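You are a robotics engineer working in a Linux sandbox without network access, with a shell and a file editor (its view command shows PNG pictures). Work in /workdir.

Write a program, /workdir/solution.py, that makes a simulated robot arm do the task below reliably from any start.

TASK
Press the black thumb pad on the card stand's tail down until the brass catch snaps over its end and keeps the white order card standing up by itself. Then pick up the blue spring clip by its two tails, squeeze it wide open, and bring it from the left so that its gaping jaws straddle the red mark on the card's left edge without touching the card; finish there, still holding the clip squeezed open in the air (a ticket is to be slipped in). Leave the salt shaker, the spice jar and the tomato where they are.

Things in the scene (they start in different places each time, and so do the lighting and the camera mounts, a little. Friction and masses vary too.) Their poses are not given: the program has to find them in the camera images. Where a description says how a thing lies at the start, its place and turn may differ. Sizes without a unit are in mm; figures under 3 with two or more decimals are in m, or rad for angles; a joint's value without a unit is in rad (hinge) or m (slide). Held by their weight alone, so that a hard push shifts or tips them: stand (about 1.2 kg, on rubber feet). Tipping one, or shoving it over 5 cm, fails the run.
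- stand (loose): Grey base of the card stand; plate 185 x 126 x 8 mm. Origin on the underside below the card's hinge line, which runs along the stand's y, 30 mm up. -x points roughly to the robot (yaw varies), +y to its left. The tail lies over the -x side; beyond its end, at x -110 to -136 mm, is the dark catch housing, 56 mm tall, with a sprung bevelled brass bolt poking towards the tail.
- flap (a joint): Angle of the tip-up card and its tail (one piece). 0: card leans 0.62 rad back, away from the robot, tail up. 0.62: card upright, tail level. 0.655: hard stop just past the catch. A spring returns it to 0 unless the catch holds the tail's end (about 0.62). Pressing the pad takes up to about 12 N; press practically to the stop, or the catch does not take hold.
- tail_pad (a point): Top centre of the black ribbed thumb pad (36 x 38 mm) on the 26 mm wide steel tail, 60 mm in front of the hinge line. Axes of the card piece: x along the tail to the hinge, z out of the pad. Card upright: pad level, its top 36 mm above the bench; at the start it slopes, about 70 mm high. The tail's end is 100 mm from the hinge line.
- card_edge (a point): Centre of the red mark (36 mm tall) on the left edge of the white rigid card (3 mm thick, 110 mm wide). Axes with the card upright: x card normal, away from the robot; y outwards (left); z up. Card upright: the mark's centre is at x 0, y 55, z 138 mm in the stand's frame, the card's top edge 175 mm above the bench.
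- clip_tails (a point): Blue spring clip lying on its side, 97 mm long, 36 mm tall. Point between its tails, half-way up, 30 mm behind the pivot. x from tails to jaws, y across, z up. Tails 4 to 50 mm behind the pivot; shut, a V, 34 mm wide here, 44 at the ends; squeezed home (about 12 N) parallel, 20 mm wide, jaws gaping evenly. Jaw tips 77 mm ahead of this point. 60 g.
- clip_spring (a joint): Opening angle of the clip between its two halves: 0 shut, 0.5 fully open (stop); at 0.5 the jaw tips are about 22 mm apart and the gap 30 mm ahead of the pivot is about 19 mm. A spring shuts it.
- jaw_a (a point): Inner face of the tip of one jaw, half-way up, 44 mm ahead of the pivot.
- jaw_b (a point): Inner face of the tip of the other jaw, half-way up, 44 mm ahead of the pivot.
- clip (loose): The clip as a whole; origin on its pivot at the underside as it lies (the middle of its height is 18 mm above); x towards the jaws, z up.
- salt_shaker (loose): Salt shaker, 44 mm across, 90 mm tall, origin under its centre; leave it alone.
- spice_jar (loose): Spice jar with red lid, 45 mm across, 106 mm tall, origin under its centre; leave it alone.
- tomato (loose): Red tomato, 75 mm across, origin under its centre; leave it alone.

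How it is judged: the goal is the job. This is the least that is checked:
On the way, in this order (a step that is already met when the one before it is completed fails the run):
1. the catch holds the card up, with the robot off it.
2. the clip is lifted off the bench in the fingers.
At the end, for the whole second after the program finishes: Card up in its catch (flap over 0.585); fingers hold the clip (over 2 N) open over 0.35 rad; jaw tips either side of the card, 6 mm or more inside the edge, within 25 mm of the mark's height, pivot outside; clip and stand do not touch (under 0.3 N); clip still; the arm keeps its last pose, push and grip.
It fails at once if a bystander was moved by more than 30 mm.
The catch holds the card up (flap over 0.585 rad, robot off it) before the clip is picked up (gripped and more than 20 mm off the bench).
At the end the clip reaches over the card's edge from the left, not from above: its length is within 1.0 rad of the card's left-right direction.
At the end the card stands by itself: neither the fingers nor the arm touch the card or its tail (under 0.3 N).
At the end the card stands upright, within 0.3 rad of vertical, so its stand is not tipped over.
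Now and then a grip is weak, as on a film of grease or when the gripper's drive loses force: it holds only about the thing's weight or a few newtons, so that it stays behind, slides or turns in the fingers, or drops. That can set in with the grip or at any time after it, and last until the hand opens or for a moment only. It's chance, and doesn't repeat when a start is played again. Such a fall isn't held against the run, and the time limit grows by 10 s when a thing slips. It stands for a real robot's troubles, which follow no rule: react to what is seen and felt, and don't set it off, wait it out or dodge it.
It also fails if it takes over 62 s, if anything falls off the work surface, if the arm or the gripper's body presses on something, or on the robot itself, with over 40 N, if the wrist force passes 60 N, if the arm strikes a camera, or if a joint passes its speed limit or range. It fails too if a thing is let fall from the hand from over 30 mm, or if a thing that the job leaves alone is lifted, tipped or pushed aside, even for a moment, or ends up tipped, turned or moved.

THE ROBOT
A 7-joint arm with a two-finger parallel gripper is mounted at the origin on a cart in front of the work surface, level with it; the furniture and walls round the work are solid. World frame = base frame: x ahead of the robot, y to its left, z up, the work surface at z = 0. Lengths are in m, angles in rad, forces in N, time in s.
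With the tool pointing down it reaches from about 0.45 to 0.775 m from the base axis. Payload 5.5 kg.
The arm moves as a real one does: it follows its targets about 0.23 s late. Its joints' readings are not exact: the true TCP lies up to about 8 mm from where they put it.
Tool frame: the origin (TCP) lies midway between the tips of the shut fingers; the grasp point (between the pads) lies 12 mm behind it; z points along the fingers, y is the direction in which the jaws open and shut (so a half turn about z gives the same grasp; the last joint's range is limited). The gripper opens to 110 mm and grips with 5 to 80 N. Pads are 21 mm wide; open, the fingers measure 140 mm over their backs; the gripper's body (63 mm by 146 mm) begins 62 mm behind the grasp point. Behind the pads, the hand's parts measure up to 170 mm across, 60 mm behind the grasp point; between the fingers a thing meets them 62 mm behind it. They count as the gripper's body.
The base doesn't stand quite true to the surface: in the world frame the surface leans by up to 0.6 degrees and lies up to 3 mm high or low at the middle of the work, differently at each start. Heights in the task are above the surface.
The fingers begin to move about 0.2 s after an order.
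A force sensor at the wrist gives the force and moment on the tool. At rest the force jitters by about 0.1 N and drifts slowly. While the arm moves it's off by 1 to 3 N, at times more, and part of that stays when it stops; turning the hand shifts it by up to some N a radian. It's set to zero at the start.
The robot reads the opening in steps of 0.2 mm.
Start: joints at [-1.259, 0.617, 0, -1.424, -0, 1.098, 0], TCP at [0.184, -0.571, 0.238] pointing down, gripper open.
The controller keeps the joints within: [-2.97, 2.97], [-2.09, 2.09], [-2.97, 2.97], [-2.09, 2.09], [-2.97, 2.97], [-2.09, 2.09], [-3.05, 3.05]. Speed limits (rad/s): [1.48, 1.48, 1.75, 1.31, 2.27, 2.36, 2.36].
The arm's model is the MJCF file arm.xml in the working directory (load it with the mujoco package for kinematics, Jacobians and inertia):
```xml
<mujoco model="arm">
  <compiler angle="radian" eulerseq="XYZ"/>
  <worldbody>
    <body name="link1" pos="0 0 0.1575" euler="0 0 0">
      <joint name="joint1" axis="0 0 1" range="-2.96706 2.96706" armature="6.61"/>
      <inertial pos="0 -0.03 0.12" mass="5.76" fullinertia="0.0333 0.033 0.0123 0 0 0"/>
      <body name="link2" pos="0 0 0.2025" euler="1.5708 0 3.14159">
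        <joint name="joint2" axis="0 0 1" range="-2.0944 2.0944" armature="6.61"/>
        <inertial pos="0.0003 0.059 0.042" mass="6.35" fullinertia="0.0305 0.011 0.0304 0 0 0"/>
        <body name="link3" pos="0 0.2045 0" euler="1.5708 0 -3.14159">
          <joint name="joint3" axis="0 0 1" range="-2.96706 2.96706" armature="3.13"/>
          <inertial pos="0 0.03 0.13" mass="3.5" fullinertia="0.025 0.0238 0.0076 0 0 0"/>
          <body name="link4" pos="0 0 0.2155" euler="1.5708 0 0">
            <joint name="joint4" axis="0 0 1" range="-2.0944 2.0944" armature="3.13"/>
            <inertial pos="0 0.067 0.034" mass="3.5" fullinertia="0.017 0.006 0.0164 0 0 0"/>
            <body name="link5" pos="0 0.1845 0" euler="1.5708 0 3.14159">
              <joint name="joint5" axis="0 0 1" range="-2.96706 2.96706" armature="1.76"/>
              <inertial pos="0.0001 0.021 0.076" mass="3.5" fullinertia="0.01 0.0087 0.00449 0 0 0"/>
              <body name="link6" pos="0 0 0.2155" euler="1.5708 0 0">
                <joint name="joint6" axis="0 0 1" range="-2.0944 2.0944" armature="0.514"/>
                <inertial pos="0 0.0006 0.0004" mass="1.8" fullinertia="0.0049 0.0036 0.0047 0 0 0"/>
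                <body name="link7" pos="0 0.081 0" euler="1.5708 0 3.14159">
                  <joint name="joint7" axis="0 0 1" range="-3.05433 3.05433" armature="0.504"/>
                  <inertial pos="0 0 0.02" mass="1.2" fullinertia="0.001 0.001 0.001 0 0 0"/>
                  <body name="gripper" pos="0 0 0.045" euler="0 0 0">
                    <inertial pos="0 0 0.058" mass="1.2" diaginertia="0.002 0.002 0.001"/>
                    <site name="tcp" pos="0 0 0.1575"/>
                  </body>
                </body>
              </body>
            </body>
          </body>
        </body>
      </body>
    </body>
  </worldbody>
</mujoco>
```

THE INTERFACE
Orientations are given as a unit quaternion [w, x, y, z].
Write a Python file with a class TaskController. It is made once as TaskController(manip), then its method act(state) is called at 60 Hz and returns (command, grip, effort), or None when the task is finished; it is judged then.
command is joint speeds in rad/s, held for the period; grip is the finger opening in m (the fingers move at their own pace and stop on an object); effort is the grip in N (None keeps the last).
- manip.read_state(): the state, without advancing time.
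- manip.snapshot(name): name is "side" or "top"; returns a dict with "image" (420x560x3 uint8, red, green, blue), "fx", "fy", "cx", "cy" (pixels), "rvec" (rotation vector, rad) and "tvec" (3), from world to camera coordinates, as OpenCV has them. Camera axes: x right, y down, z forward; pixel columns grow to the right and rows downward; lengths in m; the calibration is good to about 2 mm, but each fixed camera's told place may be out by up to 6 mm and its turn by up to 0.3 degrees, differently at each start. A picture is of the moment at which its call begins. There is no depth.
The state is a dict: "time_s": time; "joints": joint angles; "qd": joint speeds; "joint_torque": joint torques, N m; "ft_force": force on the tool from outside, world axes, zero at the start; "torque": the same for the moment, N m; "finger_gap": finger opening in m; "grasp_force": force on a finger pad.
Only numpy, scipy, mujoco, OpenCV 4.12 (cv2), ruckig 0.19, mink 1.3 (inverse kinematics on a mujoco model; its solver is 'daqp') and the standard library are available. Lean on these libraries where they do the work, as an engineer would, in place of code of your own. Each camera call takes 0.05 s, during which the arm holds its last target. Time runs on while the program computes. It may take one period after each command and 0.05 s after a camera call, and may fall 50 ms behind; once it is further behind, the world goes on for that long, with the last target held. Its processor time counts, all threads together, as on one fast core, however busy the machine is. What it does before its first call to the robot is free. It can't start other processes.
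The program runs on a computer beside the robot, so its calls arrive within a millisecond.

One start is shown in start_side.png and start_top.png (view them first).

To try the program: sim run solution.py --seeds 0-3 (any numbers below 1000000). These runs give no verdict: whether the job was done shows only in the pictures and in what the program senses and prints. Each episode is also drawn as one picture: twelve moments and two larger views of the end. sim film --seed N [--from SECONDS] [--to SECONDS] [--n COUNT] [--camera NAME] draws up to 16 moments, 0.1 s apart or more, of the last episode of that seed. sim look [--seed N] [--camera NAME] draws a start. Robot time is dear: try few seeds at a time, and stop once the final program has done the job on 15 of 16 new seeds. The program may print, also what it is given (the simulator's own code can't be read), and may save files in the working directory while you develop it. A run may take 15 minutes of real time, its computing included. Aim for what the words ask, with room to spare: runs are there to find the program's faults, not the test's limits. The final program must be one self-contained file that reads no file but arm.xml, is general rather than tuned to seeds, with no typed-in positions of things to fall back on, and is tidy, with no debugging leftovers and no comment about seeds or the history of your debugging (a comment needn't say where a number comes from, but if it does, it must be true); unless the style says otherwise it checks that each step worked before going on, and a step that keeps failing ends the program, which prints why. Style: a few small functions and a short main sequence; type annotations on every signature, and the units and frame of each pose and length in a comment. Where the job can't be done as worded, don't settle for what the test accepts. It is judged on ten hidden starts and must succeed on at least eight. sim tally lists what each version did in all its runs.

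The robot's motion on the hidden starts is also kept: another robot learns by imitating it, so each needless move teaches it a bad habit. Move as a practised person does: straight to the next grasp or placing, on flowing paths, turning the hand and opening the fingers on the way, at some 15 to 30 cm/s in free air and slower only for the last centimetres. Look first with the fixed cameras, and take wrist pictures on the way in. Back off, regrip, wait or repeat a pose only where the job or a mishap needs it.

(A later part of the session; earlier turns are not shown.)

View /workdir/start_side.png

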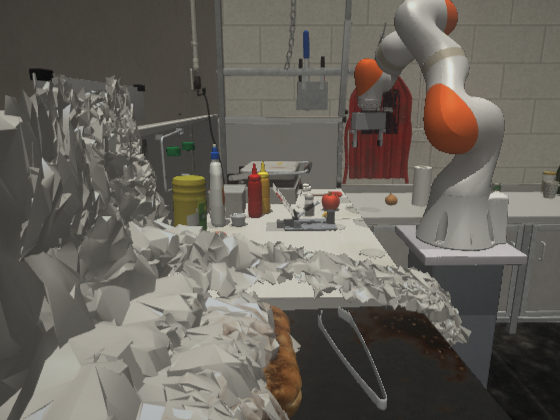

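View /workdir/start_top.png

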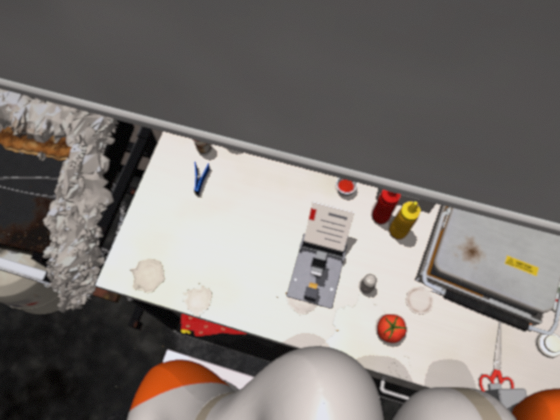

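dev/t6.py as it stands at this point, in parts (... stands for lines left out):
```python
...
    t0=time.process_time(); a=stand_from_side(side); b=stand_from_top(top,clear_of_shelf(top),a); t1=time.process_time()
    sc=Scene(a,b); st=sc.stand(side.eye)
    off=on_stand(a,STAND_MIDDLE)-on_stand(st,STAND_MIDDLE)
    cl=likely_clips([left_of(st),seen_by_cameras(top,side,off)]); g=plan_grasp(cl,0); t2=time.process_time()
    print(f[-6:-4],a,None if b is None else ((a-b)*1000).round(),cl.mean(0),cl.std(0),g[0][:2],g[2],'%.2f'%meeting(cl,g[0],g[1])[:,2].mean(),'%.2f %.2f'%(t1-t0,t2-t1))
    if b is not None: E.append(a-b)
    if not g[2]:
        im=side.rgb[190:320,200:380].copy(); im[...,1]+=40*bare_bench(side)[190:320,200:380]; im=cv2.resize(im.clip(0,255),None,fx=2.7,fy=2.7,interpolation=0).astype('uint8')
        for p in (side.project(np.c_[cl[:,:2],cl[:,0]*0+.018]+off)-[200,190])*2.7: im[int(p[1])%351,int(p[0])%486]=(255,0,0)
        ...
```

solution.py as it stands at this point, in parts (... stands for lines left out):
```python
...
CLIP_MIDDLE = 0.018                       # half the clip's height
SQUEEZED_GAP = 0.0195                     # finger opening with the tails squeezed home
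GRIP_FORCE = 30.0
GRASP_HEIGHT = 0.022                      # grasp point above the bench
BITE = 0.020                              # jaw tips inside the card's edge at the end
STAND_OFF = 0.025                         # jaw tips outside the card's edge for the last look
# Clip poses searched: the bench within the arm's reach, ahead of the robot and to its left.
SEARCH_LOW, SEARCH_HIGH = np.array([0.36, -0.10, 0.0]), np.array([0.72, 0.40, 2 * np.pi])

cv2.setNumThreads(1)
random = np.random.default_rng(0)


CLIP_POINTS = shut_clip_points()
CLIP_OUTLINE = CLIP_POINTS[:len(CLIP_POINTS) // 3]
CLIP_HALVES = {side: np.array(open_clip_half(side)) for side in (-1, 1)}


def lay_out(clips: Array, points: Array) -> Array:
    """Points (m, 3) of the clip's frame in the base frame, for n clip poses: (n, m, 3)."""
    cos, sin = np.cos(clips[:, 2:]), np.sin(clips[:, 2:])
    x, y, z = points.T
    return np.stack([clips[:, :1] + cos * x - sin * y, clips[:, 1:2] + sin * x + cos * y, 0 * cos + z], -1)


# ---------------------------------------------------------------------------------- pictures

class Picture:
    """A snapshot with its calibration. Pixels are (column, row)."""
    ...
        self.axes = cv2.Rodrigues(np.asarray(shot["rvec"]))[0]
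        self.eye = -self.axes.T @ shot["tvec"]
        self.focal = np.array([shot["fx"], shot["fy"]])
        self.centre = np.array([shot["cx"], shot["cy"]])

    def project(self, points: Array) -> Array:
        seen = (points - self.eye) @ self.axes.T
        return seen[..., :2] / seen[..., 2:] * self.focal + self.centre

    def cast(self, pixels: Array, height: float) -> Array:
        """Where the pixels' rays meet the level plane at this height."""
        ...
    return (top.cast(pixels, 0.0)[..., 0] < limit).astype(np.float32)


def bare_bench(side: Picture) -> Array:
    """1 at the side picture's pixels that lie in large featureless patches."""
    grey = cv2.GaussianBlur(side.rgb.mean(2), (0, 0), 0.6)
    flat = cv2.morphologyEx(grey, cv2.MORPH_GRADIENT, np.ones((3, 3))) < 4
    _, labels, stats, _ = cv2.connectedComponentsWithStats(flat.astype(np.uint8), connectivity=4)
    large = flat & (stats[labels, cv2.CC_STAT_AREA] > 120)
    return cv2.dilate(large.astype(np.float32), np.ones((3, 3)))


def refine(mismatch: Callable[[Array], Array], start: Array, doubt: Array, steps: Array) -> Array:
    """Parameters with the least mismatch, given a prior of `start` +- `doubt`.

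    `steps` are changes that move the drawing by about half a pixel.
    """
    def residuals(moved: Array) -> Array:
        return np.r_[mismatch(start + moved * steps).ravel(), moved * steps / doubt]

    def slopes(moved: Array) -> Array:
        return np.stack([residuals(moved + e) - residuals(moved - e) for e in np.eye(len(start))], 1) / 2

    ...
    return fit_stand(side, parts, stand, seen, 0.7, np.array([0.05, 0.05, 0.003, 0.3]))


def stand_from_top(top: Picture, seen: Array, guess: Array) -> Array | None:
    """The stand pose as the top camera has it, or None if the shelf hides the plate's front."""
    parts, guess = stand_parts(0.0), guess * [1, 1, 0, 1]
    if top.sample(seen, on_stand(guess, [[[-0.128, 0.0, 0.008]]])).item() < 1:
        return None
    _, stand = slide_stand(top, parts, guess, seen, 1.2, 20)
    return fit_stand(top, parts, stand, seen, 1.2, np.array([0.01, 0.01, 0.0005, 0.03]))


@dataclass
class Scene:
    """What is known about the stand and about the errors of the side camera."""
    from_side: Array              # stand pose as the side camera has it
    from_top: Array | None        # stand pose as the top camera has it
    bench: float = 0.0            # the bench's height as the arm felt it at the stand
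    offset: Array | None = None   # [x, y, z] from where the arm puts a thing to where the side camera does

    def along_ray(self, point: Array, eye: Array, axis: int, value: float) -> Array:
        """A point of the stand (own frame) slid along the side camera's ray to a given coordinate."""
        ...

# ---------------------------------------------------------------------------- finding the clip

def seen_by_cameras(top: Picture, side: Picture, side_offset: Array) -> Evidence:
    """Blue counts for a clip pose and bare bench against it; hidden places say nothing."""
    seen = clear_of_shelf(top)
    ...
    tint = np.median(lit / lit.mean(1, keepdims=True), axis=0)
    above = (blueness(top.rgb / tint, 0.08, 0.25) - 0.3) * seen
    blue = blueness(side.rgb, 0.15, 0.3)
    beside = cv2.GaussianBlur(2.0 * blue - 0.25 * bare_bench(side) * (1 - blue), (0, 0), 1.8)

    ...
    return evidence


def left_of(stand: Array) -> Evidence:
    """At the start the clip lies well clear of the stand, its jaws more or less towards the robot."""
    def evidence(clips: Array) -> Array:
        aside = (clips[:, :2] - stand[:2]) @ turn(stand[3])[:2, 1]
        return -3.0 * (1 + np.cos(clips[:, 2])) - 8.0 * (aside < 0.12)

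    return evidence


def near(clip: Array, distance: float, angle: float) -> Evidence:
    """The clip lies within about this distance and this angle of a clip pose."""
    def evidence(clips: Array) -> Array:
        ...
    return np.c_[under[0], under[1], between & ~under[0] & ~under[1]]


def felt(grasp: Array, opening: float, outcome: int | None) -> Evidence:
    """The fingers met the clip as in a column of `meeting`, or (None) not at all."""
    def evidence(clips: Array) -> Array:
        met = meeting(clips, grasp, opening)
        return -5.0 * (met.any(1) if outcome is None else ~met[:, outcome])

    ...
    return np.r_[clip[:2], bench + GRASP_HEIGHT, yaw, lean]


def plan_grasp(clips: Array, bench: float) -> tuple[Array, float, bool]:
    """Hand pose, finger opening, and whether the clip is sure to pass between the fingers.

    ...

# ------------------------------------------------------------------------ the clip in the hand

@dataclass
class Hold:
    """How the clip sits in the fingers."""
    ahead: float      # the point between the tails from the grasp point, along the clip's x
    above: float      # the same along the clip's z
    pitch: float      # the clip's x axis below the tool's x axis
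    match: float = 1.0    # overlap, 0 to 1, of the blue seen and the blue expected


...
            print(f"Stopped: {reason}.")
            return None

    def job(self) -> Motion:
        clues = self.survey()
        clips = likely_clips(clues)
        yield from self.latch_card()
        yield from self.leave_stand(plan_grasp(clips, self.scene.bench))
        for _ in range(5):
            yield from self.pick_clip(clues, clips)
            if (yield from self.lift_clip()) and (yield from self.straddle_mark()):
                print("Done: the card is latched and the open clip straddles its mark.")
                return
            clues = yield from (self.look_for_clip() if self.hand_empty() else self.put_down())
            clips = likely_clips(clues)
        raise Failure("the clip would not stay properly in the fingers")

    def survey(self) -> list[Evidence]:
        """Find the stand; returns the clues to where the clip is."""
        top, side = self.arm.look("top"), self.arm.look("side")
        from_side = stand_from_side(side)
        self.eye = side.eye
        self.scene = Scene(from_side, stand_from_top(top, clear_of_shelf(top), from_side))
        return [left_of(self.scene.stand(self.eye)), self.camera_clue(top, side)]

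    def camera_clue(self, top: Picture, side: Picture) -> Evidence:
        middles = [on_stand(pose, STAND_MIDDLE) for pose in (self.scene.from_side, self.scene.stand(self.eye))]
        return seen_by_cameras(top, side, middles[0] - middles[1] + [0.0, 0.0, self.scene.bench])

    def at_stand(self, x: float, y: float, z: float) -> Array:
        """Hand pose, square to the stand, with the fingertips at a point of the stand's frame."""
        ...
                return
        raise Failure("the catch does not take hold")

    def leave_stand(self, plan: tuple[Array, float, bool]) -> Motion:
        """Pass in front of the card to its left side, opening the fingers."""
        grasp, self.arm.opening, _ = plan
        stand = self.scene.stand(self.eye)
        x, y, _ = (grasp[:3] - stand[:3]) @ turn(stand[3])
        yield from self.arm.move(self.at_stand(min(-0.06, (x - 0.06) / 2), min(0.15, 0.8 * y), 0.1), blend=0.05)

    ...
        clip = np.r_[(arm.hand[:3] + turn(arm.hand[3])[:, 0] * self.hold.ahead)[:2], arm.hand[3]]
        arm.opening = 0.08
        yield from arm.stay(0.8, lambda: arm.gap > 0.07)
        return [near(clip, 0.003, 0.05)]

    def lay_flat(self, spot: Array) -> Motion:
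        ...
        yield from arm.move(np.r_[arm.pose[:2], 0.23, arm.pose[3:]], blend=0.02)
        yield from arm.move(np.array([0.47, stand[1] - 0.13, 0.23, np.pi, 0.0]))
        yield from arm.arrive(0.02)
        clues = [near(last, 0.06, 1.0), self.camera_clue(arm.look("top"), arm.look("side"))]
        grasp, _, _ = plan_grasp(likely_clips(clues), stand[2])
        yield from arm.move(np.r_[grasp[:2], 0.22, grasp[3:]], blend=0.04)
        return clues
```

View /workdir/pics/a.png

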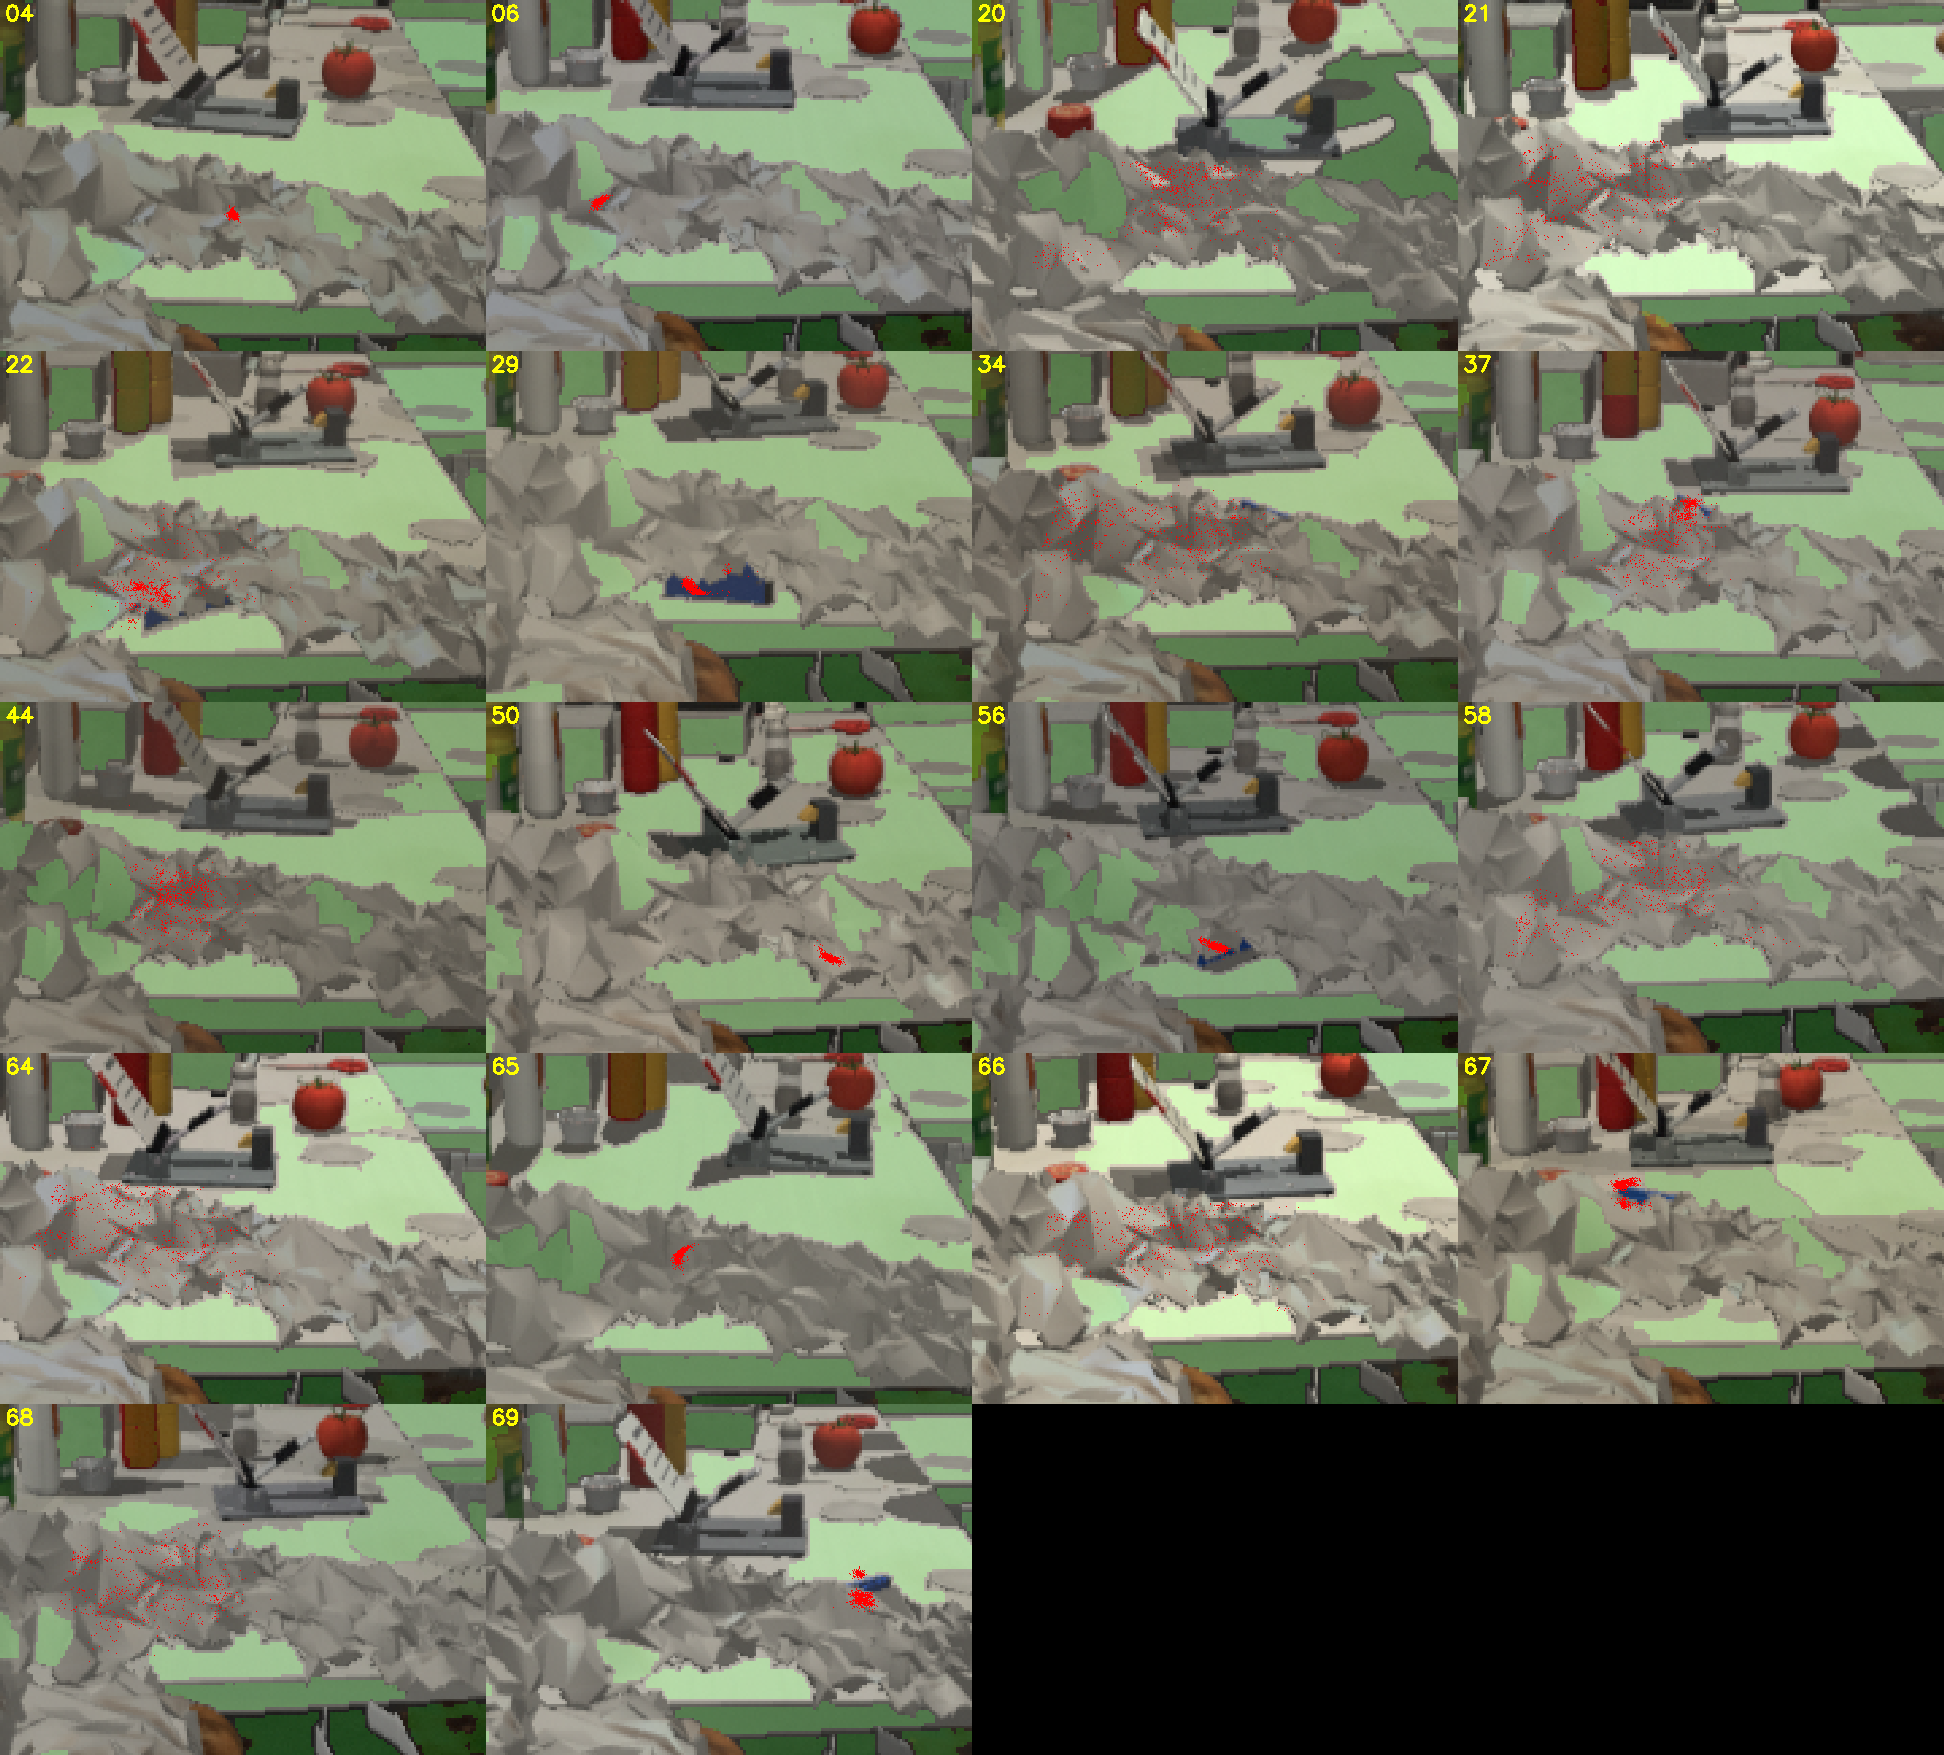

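```bash
cd /workdir; cat > dev/ed.py <<'E'
import re
def sub(a,b,n=1):
    s=open('/workdir/solution.py').read(); assert s.count(a)>=1,a; assert n==0 or s.count(a)==n,(s.count(a),a); open('/workdir/solution.py','w').write(s.replace(a,b))
def func(name,new,indent=''):
    s=open('/workdir/solution.py').read()
    m=re.search(r'^'+indent+r'(def|class) '+name+r'\b.*?(?=\n\n'+('\n' if not indent else '(?:'+indent+r'def |\n\S)')+r'|\Z)',s,re.S|re.M); assert m,name
    open('/workdir/solution.py','w').write(s[:m.start()]+new.strip('\n')+s[m.end():])
E
cat > dev/e1.py <<'E'
from ed import *
func('bare_bench','''
def bare_bench(side: Picture) -> Array:
    """1 at the side picture's pixels that show plain, lit bench."""
    grey = cv2.GaussianBlur(side.rgb.mean(2), (0, 0), 0.6)
    flat = cv2.morphologyEx(grey, cv2.MORPH_GRADIENT, np.ones((3, 3))) < 0.035 * grey
    flat &= over_search_area(side)
    flat &= grey > 0.92 * np.percentile(grey[flat], 75)
    _, labels, stats, _ = cv2.connectedComponentsWithStats(flat.astype(np.uint8), connectivity=4)
    large = flat & (stats[labels, cv2.CC_STAT_AREA] > 120)
    return cv2.dilate(large.astype(np.float32), np.ones((3, 3)))


def over_search_area(picture: Picture) -> Array:
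    """True at the pixels in which a clip within the search area could show."""
    limits = np.where(CORNERS, [*SEARCH_HIGH[:2] + 0.02, 0.04], [*SEARCH_LOW[:2] - 0.06, 0.0])
    outline = cv2.convexHull(picture.project(limits).astype(np.int32))
    return cv2.fillConvexPoly(np.zeros(picture.rgb.shape[:2], np.uint8), outline, 1) > 0
''')
func('seen_by_cameras','''
def seen_from_top(top: Picture) -> Evidence:
    """Blue counts for a clip pose and all else against it; under the shelf nothing counts."""
    seen = clear_of_shelf(top)
    bench = top.rgb[(seen > 0) & over_search_area(top)]
    tint = np.median(bench / (bench.mean(1, keepdims=True) + 1), axis=0)
    votes = (blueness(top.rgb / tint, 0.08, 0.25) - 0.3) * seen
    return lambda clips: 2.0 * top.sample(votes, lay_out(clips, CLIP_POINTS)).sum(1)


def seen_from_side(side: Picture, offset: Array) -> Evidence:
    """The clip must span whatever blue shows past the clutter, and not cover bare bench."""
    rows, columns = np.nonzero((blueness(side.rgb, 0.2, 0.4) > 0.5) & over_search_area(side))
    blue = np.c_[columns, rows]
    bench = cv2.GaussianBlur(bare_bench(side), (0, 0), 1.2)

    def evidence(clips: Array) -> Array:
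        points = lay_out(clips, CLIP_CORNERS) + offset
        score = -np.minimum(1.5 * side.sample(bench, points).sum(1), 5.0)
        if len(blue) >= 3:
            pixels = side.project(points)
            unspanned = np.maximum(np.c_[pixels.min(1) - blue.min(0), blue.max(0) - pixels.max(1)], 0.0)
            score -= np.minimum(0.5 * ((unspanned / 1.5)**2).sum(1), 10.0)
        return score

    return evidence
''')
sub('''CLIP_OUTLINE = CLIP_POINTS[:len(CLIP_POINTS) // 3]
''','''CLIP_OUTLINE = CLIP_POINTS[:len(CLIP_POINTS) // 3]
CLIP_CORNERS = np.array([[x, side * y, z] for x, y in ((-0.017, 0.021), (0.028, 0.01), (0.072, 0.003))
                         for side in (-1, 1) for z in (0.0, 0.036)])
''')
sub('''        seen = (points - self.eye) @ self.axes.T
        return seen[..., :2] / seen[..., 2:] * self.focal + self.centre
''','''        """Pixels (..., 2) of points (..., 3)."""
        return cv2.perspectiveTransform(points.reshape(1, -1, 3), self.matrix).reshape(*points.shape[:-1], 2)
''')
sub('''        self.centre = np.array([shot["cx"], shot["cy"]])
''','''        self.centre = np.array([shot["cx"], shot["cy"]])
        lens = np.vstack([np.c_[np.diag(self.focal), self.centre], [0.0, 0.0, 1.0]])
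        self.matrix = lens @ np.c_[self.axes, shot["tvec"]]
''')
func('lay_out','''
def lay_out(clips: Array, points: Array) -> Array:
    """Points (m, 3) of the clip's frame in the base frame, for n clip poses: (n, m, 3)."""
    terms = np.c_[clips[:, :2], np.cos(clips[:, 2]), np.sin(clips[:, 2]), np.ones(len(clips))]
    x, y, z = points.T
    zero, one = 0 * x, 0 * x + 1
    factors = np.array([[one, zero, zero], [zero, one, zero], [x, y, zero], [-y, x, zero], [zero, zero, z]])
    return (terms @ factors.transpose(0, 2, 1).reshape(5, -1)).reshape(len(clips), -1, 3)
''')
sub('''np.array([0.36, -0.10, 0.0]), np.array([0.72, 0.40, 2 * np.pi])
''','''np.array([0.36, -0.10, 0.0]), np.array([0.72, 0.40, 2 * np.pi])
''')
func('left_of','''
def left_of(stand: Array) -> Evidence:
    """At the start the clip is in easy reach, well left of the stand, its jaws towards the robot."""
    def evidence(clips: Array) -> Array:
        aside = (clips[:, :2] - stand[:2]) @ turn(stand[3])[:2, 1]
        distance = np.linalg.norm(clips[:, :2], axis=1)
        return -5.0 * (1 + np.cos(clips[:, 2])) - 6.0 * ((aside < 0.13) | (distance > 0.72))

    return evidence
''')
func('plan_grasp','''
def safe_pinch(clip: Array, stand: Array) -> Array:
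    """Hand pose near a clip pose at which the open hand clears the stand and the bench's far side."""
    pinch = grasp_pose(np.r_[min(clip[0], PINCH_REACH), clip[1:]], stand[2])
    left = turn(stand[3])[:, 1]
    half_hand = np.abs(left @ turn(pinch[3])) @ [0.035, 0.085, 0.0]
    pinch[:3] += left * max(0.07 + half_hand - left @ (pinch[:3] - stand[:3]), 0.0)
    return pinch


def plan_grasp(clips: Array, stand: Array) -> Grasp:
    """A grasp by the tails or, if the clip's place is in doubt, the pinch likeliest to catch it."""
    mean = np.r_[clips[:, :2].mean(0), np.angle(np.exp(1j * clips[:, 2]).mean())]
    for opening in (0.08, WIDE_OPEN):
        grasp = grasp_pose(mean, stand[2])
        if meeting(clips, grasp, opening - 0.015)[:, 2].mean() > 0.97 and clips[:, :2].std(0).max() < 0.015:
            return Grasp(grasp, opening, True)
    pivots = lay_out(clips[:100], np.array([[0.02, 0.0, 0.0]]))[:, 0, :2]
    pinches = [safe_pinch(np.r_[place, mean[2]], stand) for place in (mean[:2], *pivots)]
    chances = np.array([meeting(clips[:300], pinch, WIDE_OPEN)[:, 2].mean() for pinch in pinches])
    chances[0] *= 1.15        # the mean is also the likeliest to be by the tails
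    return Grasp(pinches[chances.argmax()], WIDE_OPEN, False)
''')
sub('''def seen_from_top(''','''@dataclass
class Grasp:
    hand: Array       # hand pose
    opening: float    # of the fingers on the way down
    sure: bool        # whether the clip is sure to pass between them


def seen_from_top(''')
sub('''GRASP_HEIGHT =''','''WIDE_OPEN = 0.105                         # finger opening when the clip's place is in doubt
PINCH_REACH = 0.62                        # greatest x of a pinch made without seeing what is there
GRASP_HEIGHT =''')
sub("[[[-0.128, 0.0, 0.008]]]","[[[-0.132, 0.0, 0.0]]]")
func('job','''
    def job(self) -> Motion:
        clues = self.survey()
        grasp = plan_grasp(likely_clips(clues), self.scene.stand(self.eye))
        yield from self.latch_card()
        grasp.hand[2] += self.scene.bench
        yield from self.leave_stand(grasp)
        for _ in range(5):
            yield from self.pick_clip(clues, grasp)
            if (yield from self.lift_clip()) and (yield from self.straddle_mark()):
                print("Done: the card is latched and the open clip straddles its mark.")
                return
            clues, grasp = yield from (self.look_for_clip() if self.hand_empty() else self.put_down())
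        raise Failure("the clip would not stay properly in the fingers")
''','    ')
func('survey','''
    def survey(self) -> list[Evidence]:
        """Find the stand; returns the clues to where the clip is."""
        top, side = self.arm.look("top"), self.arm.look("side")
        from_side = stand_from_side(side)
        from_top = stand_from_top(top, clear_of_shelf(top), from_side)
        if from_top is not None:        # the top camera is the better judge of the yaw
            from_side = with_yaw(side, from_side, from_top[3])
        self.eye = side.eye
        self.scene = Scene(from_side, from_top)
        return [left_of(self.scene.stand(self.eye)), *self.camera_clues(top, side)]
''','    ')
func('camera_clue','''
    def camera_clues(self, top: Picture, side: Picture) -> list[Evidence]:
        middles = [on_stand(pose, STAND_MIDDLE) for pose in (self.scene.from_side, self.scene.stand(self.eye))]
        return [seen_from_top(top), seen_from_side(side, middles[0] - middles[1] + [0.0, 0.0, self.scene.bench])]
''','    ')
sub('''def stand_from_top(''','''def with_yaw(side: Picture, stand: Array, yaw: float) -> Array:
    """The side camera's stand pose fitted again, with the yaw known."""
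    origin = on_stand(stand, STAND_MIDDLE) - turn(yaw) @ STAND_MIDDLE
    return fit_stand(side, stand_parts(0.0), np.r_[origin, yaw], np.ones(side.rgb.shape[:2], np.float32),
                     0.7, np.array([0.05, 0.05, 0.003, 0.002]))


def stand_from_top(''')
sub('''plan: tuple[Array, float, bool]) -> Motion:''','''grasp: Grasp) -> Motion:''')
sub('''        grasp, self.arm.opening, _ = plan
        stand = self.scene.stand(self.eye)
        x, y, _ = (grasp[:3] -''','''        self.arm.opening = grasp.opening
        stand = self.scene.stand(self.eye)
        x, y, _ = (grasp.hand[:3] -''')
func('pick_clip','''
    def pick_clip(self, clues: list[Evidence], grasp: Grasp) -> Motion:
        """Close the fingers on the clip. Where no camera sees it, each miss narrows the search."""
        arm = self.arm
        for _ in range(10):
            arm.opening, arm.effort = grasp.opening, GRIP_FORCE
            outcome = yield from self.lower_fingers(grasp.hand, grasp.sure)
            if outcome is None:
                arm.opening = 0.0
                yield from arm.stay(1.0, lambda: self.hand_empty() or arm.state["grasp_force"] > 0.9 * GRIP_FORCE)
                yield from arm.stay(0.05)
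                if not self.hand_empty():
                    self.grasp = grasp.hand
                    return
            print("The clip was not between the fingers; searching on.")
            if grasp.sure:
                clues, grasp = yield from self.look_for_clip()
            else:
                clues = clues + [felt(grasp, outcome)]
                grasp = plan_grasp(likely_clips(clues), self.scene.stand(self.eye))
        raise Failure("the clip cannot be found")
''','    ')
sub("def felt(grasp: Array, opening: float, outcome","def felt(grasp: Grasp, outcome")
sub("met = meeting(clips, grasp, opening)","met = meeting(clips, grasp.hand, grasp.opening)")
sub("return [near(clip, 0.003, 0.05)]","return [], Grasp(grasp_pose(clip, bench), 0.08, True)")
sub('''self.camera_clue(arm.look("top"), arm.look("side"))]
        grasp, _, _ = plan_grasp(likely_clips(clues), stand[2])
        yield from arm.move(np.r_[grasp[:2], 0.22, grasp[3:]], blend=0.04)
        return clues''','''*self.camera_clues(arm.look("top"), arm.look("side"))]
        grasp = plan_grasp(likely_clips(clues), stand)
        yield from arm.move(np.r_[grasp.hand[:2], 0.22, grasp.hand[3:]], blend=0.04)
        return clues, grasp''')
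E
cd dev; python e1.py; sed -i 's/seen_by_cameras(top,side,off)\]); g=plan_grasp(cl,0)/seen_from_top(top),seen_from_side(side,off)]); g=plan_grasp(cl,st); g=(g.hand,g.opening,g.sure)/; s/if not g\[2\]:/if g[1]>.1:/' t6.py; export OMP_NUM_THREADS=1 OPENBLAS_NUM_THREADS=1; python t6.py
```

View /workdir/pics/a.png

```text
00 [ 0.538 -0.03  -0.002 -0.074] [-4. 17. -1. -8.] [0.529 0.341 3.197] [0.002 0.001 0.023] [0.529 0.341] True 1.00 0.74 0.72
01 [ 0.642  0.077 -0.     0.197] [  4.  -8.  -0. -16.] [0.527 0.201 2.765] [0.001 0.001 0.029] [0.527 0.201] True 1.00 0.51 0.29
02 [ 0.536  0.034 -0.001 -0.213] [ 3. 27. -2. -3.] [0.597 0.171 2.271] [0.001 0.001 0.027] [0.597 0.171] True 1.00 0.60 0.21
03 [ 0.627 -0.002  0.     0.011] [ -2.  -6.   0. -24.] [0.491 0.305 2.622] [0.002 0.001 0.027] [0.491 0.305] True 1.00 0.68 0.33
04 [ 0.605 -0.114 -0.002 -0.214] [11.  6. -2. -1.] [0.545 0.26  3.224] [0.002 0.007 0.124] [0.545 0.26 ] True 1.00 0.97 0.26
05 [ 0.553 -0.115 -0.    -0.112] [ 5. 16. -0. 14.] [0.431 0.163 2.472] [0.001 0.001 0.018] [0.431 0.163] True 1.00 0.90 0.38
06 [ 0.579 -0.114  0.003 -0.079] [ -4.  10.   3. -20.] [0.655 0.277 2.76 ] [0.003 0.006 0.112] [0.655 0.277] True 1.00 0.87 0.21
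07 [ 0.504 -0.067  0.    -0.144] [  1.   2.   0. -12.] [0.525 0.312 3.404] [0.002 0.002 0.051] [0.525 0.312] True 1.00 0.67 0.27
08 [ 0.629 -0.018  0.001  0.104] [ -2. -21.   1. -30.] [0.501 0.225 2.992] [0.002 0.001 0.019] [0.501 0.225] True 1.00 0.63 0.26
09 [ 0.61  -0.028 -0.004  0.126] [-0. 29. -4. -0.] [0.671 0.214 3.361] [0.002 0.001 0.015] [0.671 0.214] True 1.00 0.81 0.24
10 [ 0.6   -0.041 -0.    -0.183] [ 2. 14. -0. -2.] [0.5   0.197 3.557] [0.001 0.001 0.014] [0.5   0.197] True 1.00 1.16 0.24
11 [ 0.55  -0.15  -0.    -0.215] [22.  7. -0. 22.] [0.515 0.229 2.841] [0.001 0.001 0.025] [0.515 0.229] True 1.00 0.63 0.24
13 [ 0.644  0.008  0.001 -0.122] [-6. -3.  1. -1.] [0.435 0.313 2.843] [0.001 0.001 0.023] [0.435 0.313] True 1.00 0.52 0.24
20 [ 0.557  0.03   0.001 -0.022] None [0.574 0.248 3.179] [0.059 0.052 0.482] [0.574 0.248] False 0.27 0.45 0.63
21 [ 0.488 -0.085  0.001 -0.01 ] [-10.   3.   1.   3.] [0.625 0.216 3.074] [0.037 0.055 0.5  ] [0.62  0.216] False 0.36 0.64 0.39
22 [ 0.506 -0.168 -0.001  0.103] [ 1.  8. -1.  9.] [0.598 0.246 3.119] [0.065 0.055 0.509] [0.598 0.246] False 0.33 0.54 0.42
23 [ 0.564 -0.111  0.001 -0.195] [ 3.  9.  1. -2.] [0.638 0.225 2.82 ] [0.002 0.002 0.039] [0.638 0.225] True 1.00 0.99 0.19
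25 [ 0.542 -0.156 -0.003 -0.075] [ 2. -1. -3. -7.] [0.513 0.266 3.263] [0.002 0.001 0.019] [0.513 0.266] True 1.00 0.48 0.22
28 [0.641 0.075 0.    0.093] [ -1.  -5.   0. -20.] [0.621 0.345 3.494] [0.001 0.001 0.018] [0.621 0.345] True 1.00 0.60 0.24
29 [ 0.54  -0.179 -0.001  0.172] [  7.  17.  -1. -59.] [0.571 0.335 2.628] [0.006 0.018 0.303] [0.571 0.335] False 0.89 0.58 0.53
34 [ 0.545 -0.074 -0.001  0.095] [-1. 11. -1. -3.] [0.605 0.236 3.083] [0.051 0.048 0.457] [0.605 0.236] False 0.35 1.29 2.02
37 [ 0.514 -0.099 -0.001  0.098] [ -1. -13.  -1. -10.] [0.587 0.177 2.918] [0.018 0.033 0.534] [0.587 0.177] False 0.72 0.67 0.44
41 [ 0.598 -0.009 -0.     0.1  ] [  1. -45.  -0. -60.] [0.675 0.226 3.383] [0.001 0.001 0.016] [0.675 0.226] True 1.00 0.84 0.57
44 [ 0.575 -0.092  0.    -0.115] [-2. -2.  0. -6.] [0.63  0.236 3.106] [0.032 0.052 0.467] [0.6   0.239] False 0.47 0.91 0.82
47 [ 0.602  0.089 -0.004 -0.203] [-11.   5.  -4.  -4.] [0.638 0.277 3.438] [0.001 0.001 0.017] [0.638 0.277] True 1.00 0.97 0.30
50 [0.549 0.035 0.    0.206] [  6.  21.   0. -21.] [0.462 0.356 3.551] [0.004 0.007 0.132] [0.462 0.356] True 1.00 1.05 0.31
52 [ 0.575 -0.086  0.003 -0.284] [  0.  10.   3. -36.] [0.569 0.239 2.854] [0.001 0.001 0.022] [0.569 0.239] True 1.00 0.68 0.51
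56 [ 0.597 -0.081  0.     0.084] [ -5.  15.   0. -17.] [0.572 0.321 3.577] [0.006 0.012 0.211] [0.572 0.321] False 0.96 0.56 0.43
58 [ 0.587 -0.015 -0.004  0.192] None [0.601 0.226 3.189] [0.051 0.056 0.493] [0.551 0.261] False 0.36 0.41 0.35
64 [ 0.606 -0.055 -0.001 -0.082] None [0.619 0.207 3.11 ] [0.049 0.068 0.449] [0.576 0.25 ] False 0.28 0.50 0.40
65 [ 0.471 -0.129  0.003 -0.159] [ -5.  -1.   3. -18.] [0.572 0.257 2.913] [0.003 0.012 0.211] [0.572 0.257] False 0.97 0.73 0.33
66 [ 0.553  0.011 -0.003  0.03 ] [ 14.   3.  -3. -21.] [0.598 0.22  3.119] [0.051 0.048 0.468] [0.598 0.22 ] False 0.35 0.71 0.32
67 [ 0.586 -0.141 -0.     0.004] None [0.625 0.08  3.152] [0.015 0.046 0.444] [0.62  0.054] False 0.55 0.51 0.30
68 [ 0.511 -0.072 -0.002  0.084] [-11.  12.  -2.   8.] [0.622 0.211 3.115] [0.038 0.054 0.479] [0.597 0.222] False 0.41 0.60 0.39
69 [ 0.6   -0.022 -0.004 -0.113] None [0.468 0.246 2.868] [0.014 0.015 0.469] [0.468 0.246] False 0.94 0.32 0.30
70 [ 0.639 -0.017 -0.007  0.19 ] [ -1. -21.  -7. -31.] [0.494 0.329 2.589] [0.001 0.001 0.025] [0.494 0.329] True 1.00 0.45 0.21
[ 0.001  0.004 -0.001 -0.012] [0.007 0.015 0.002 0.018]
```

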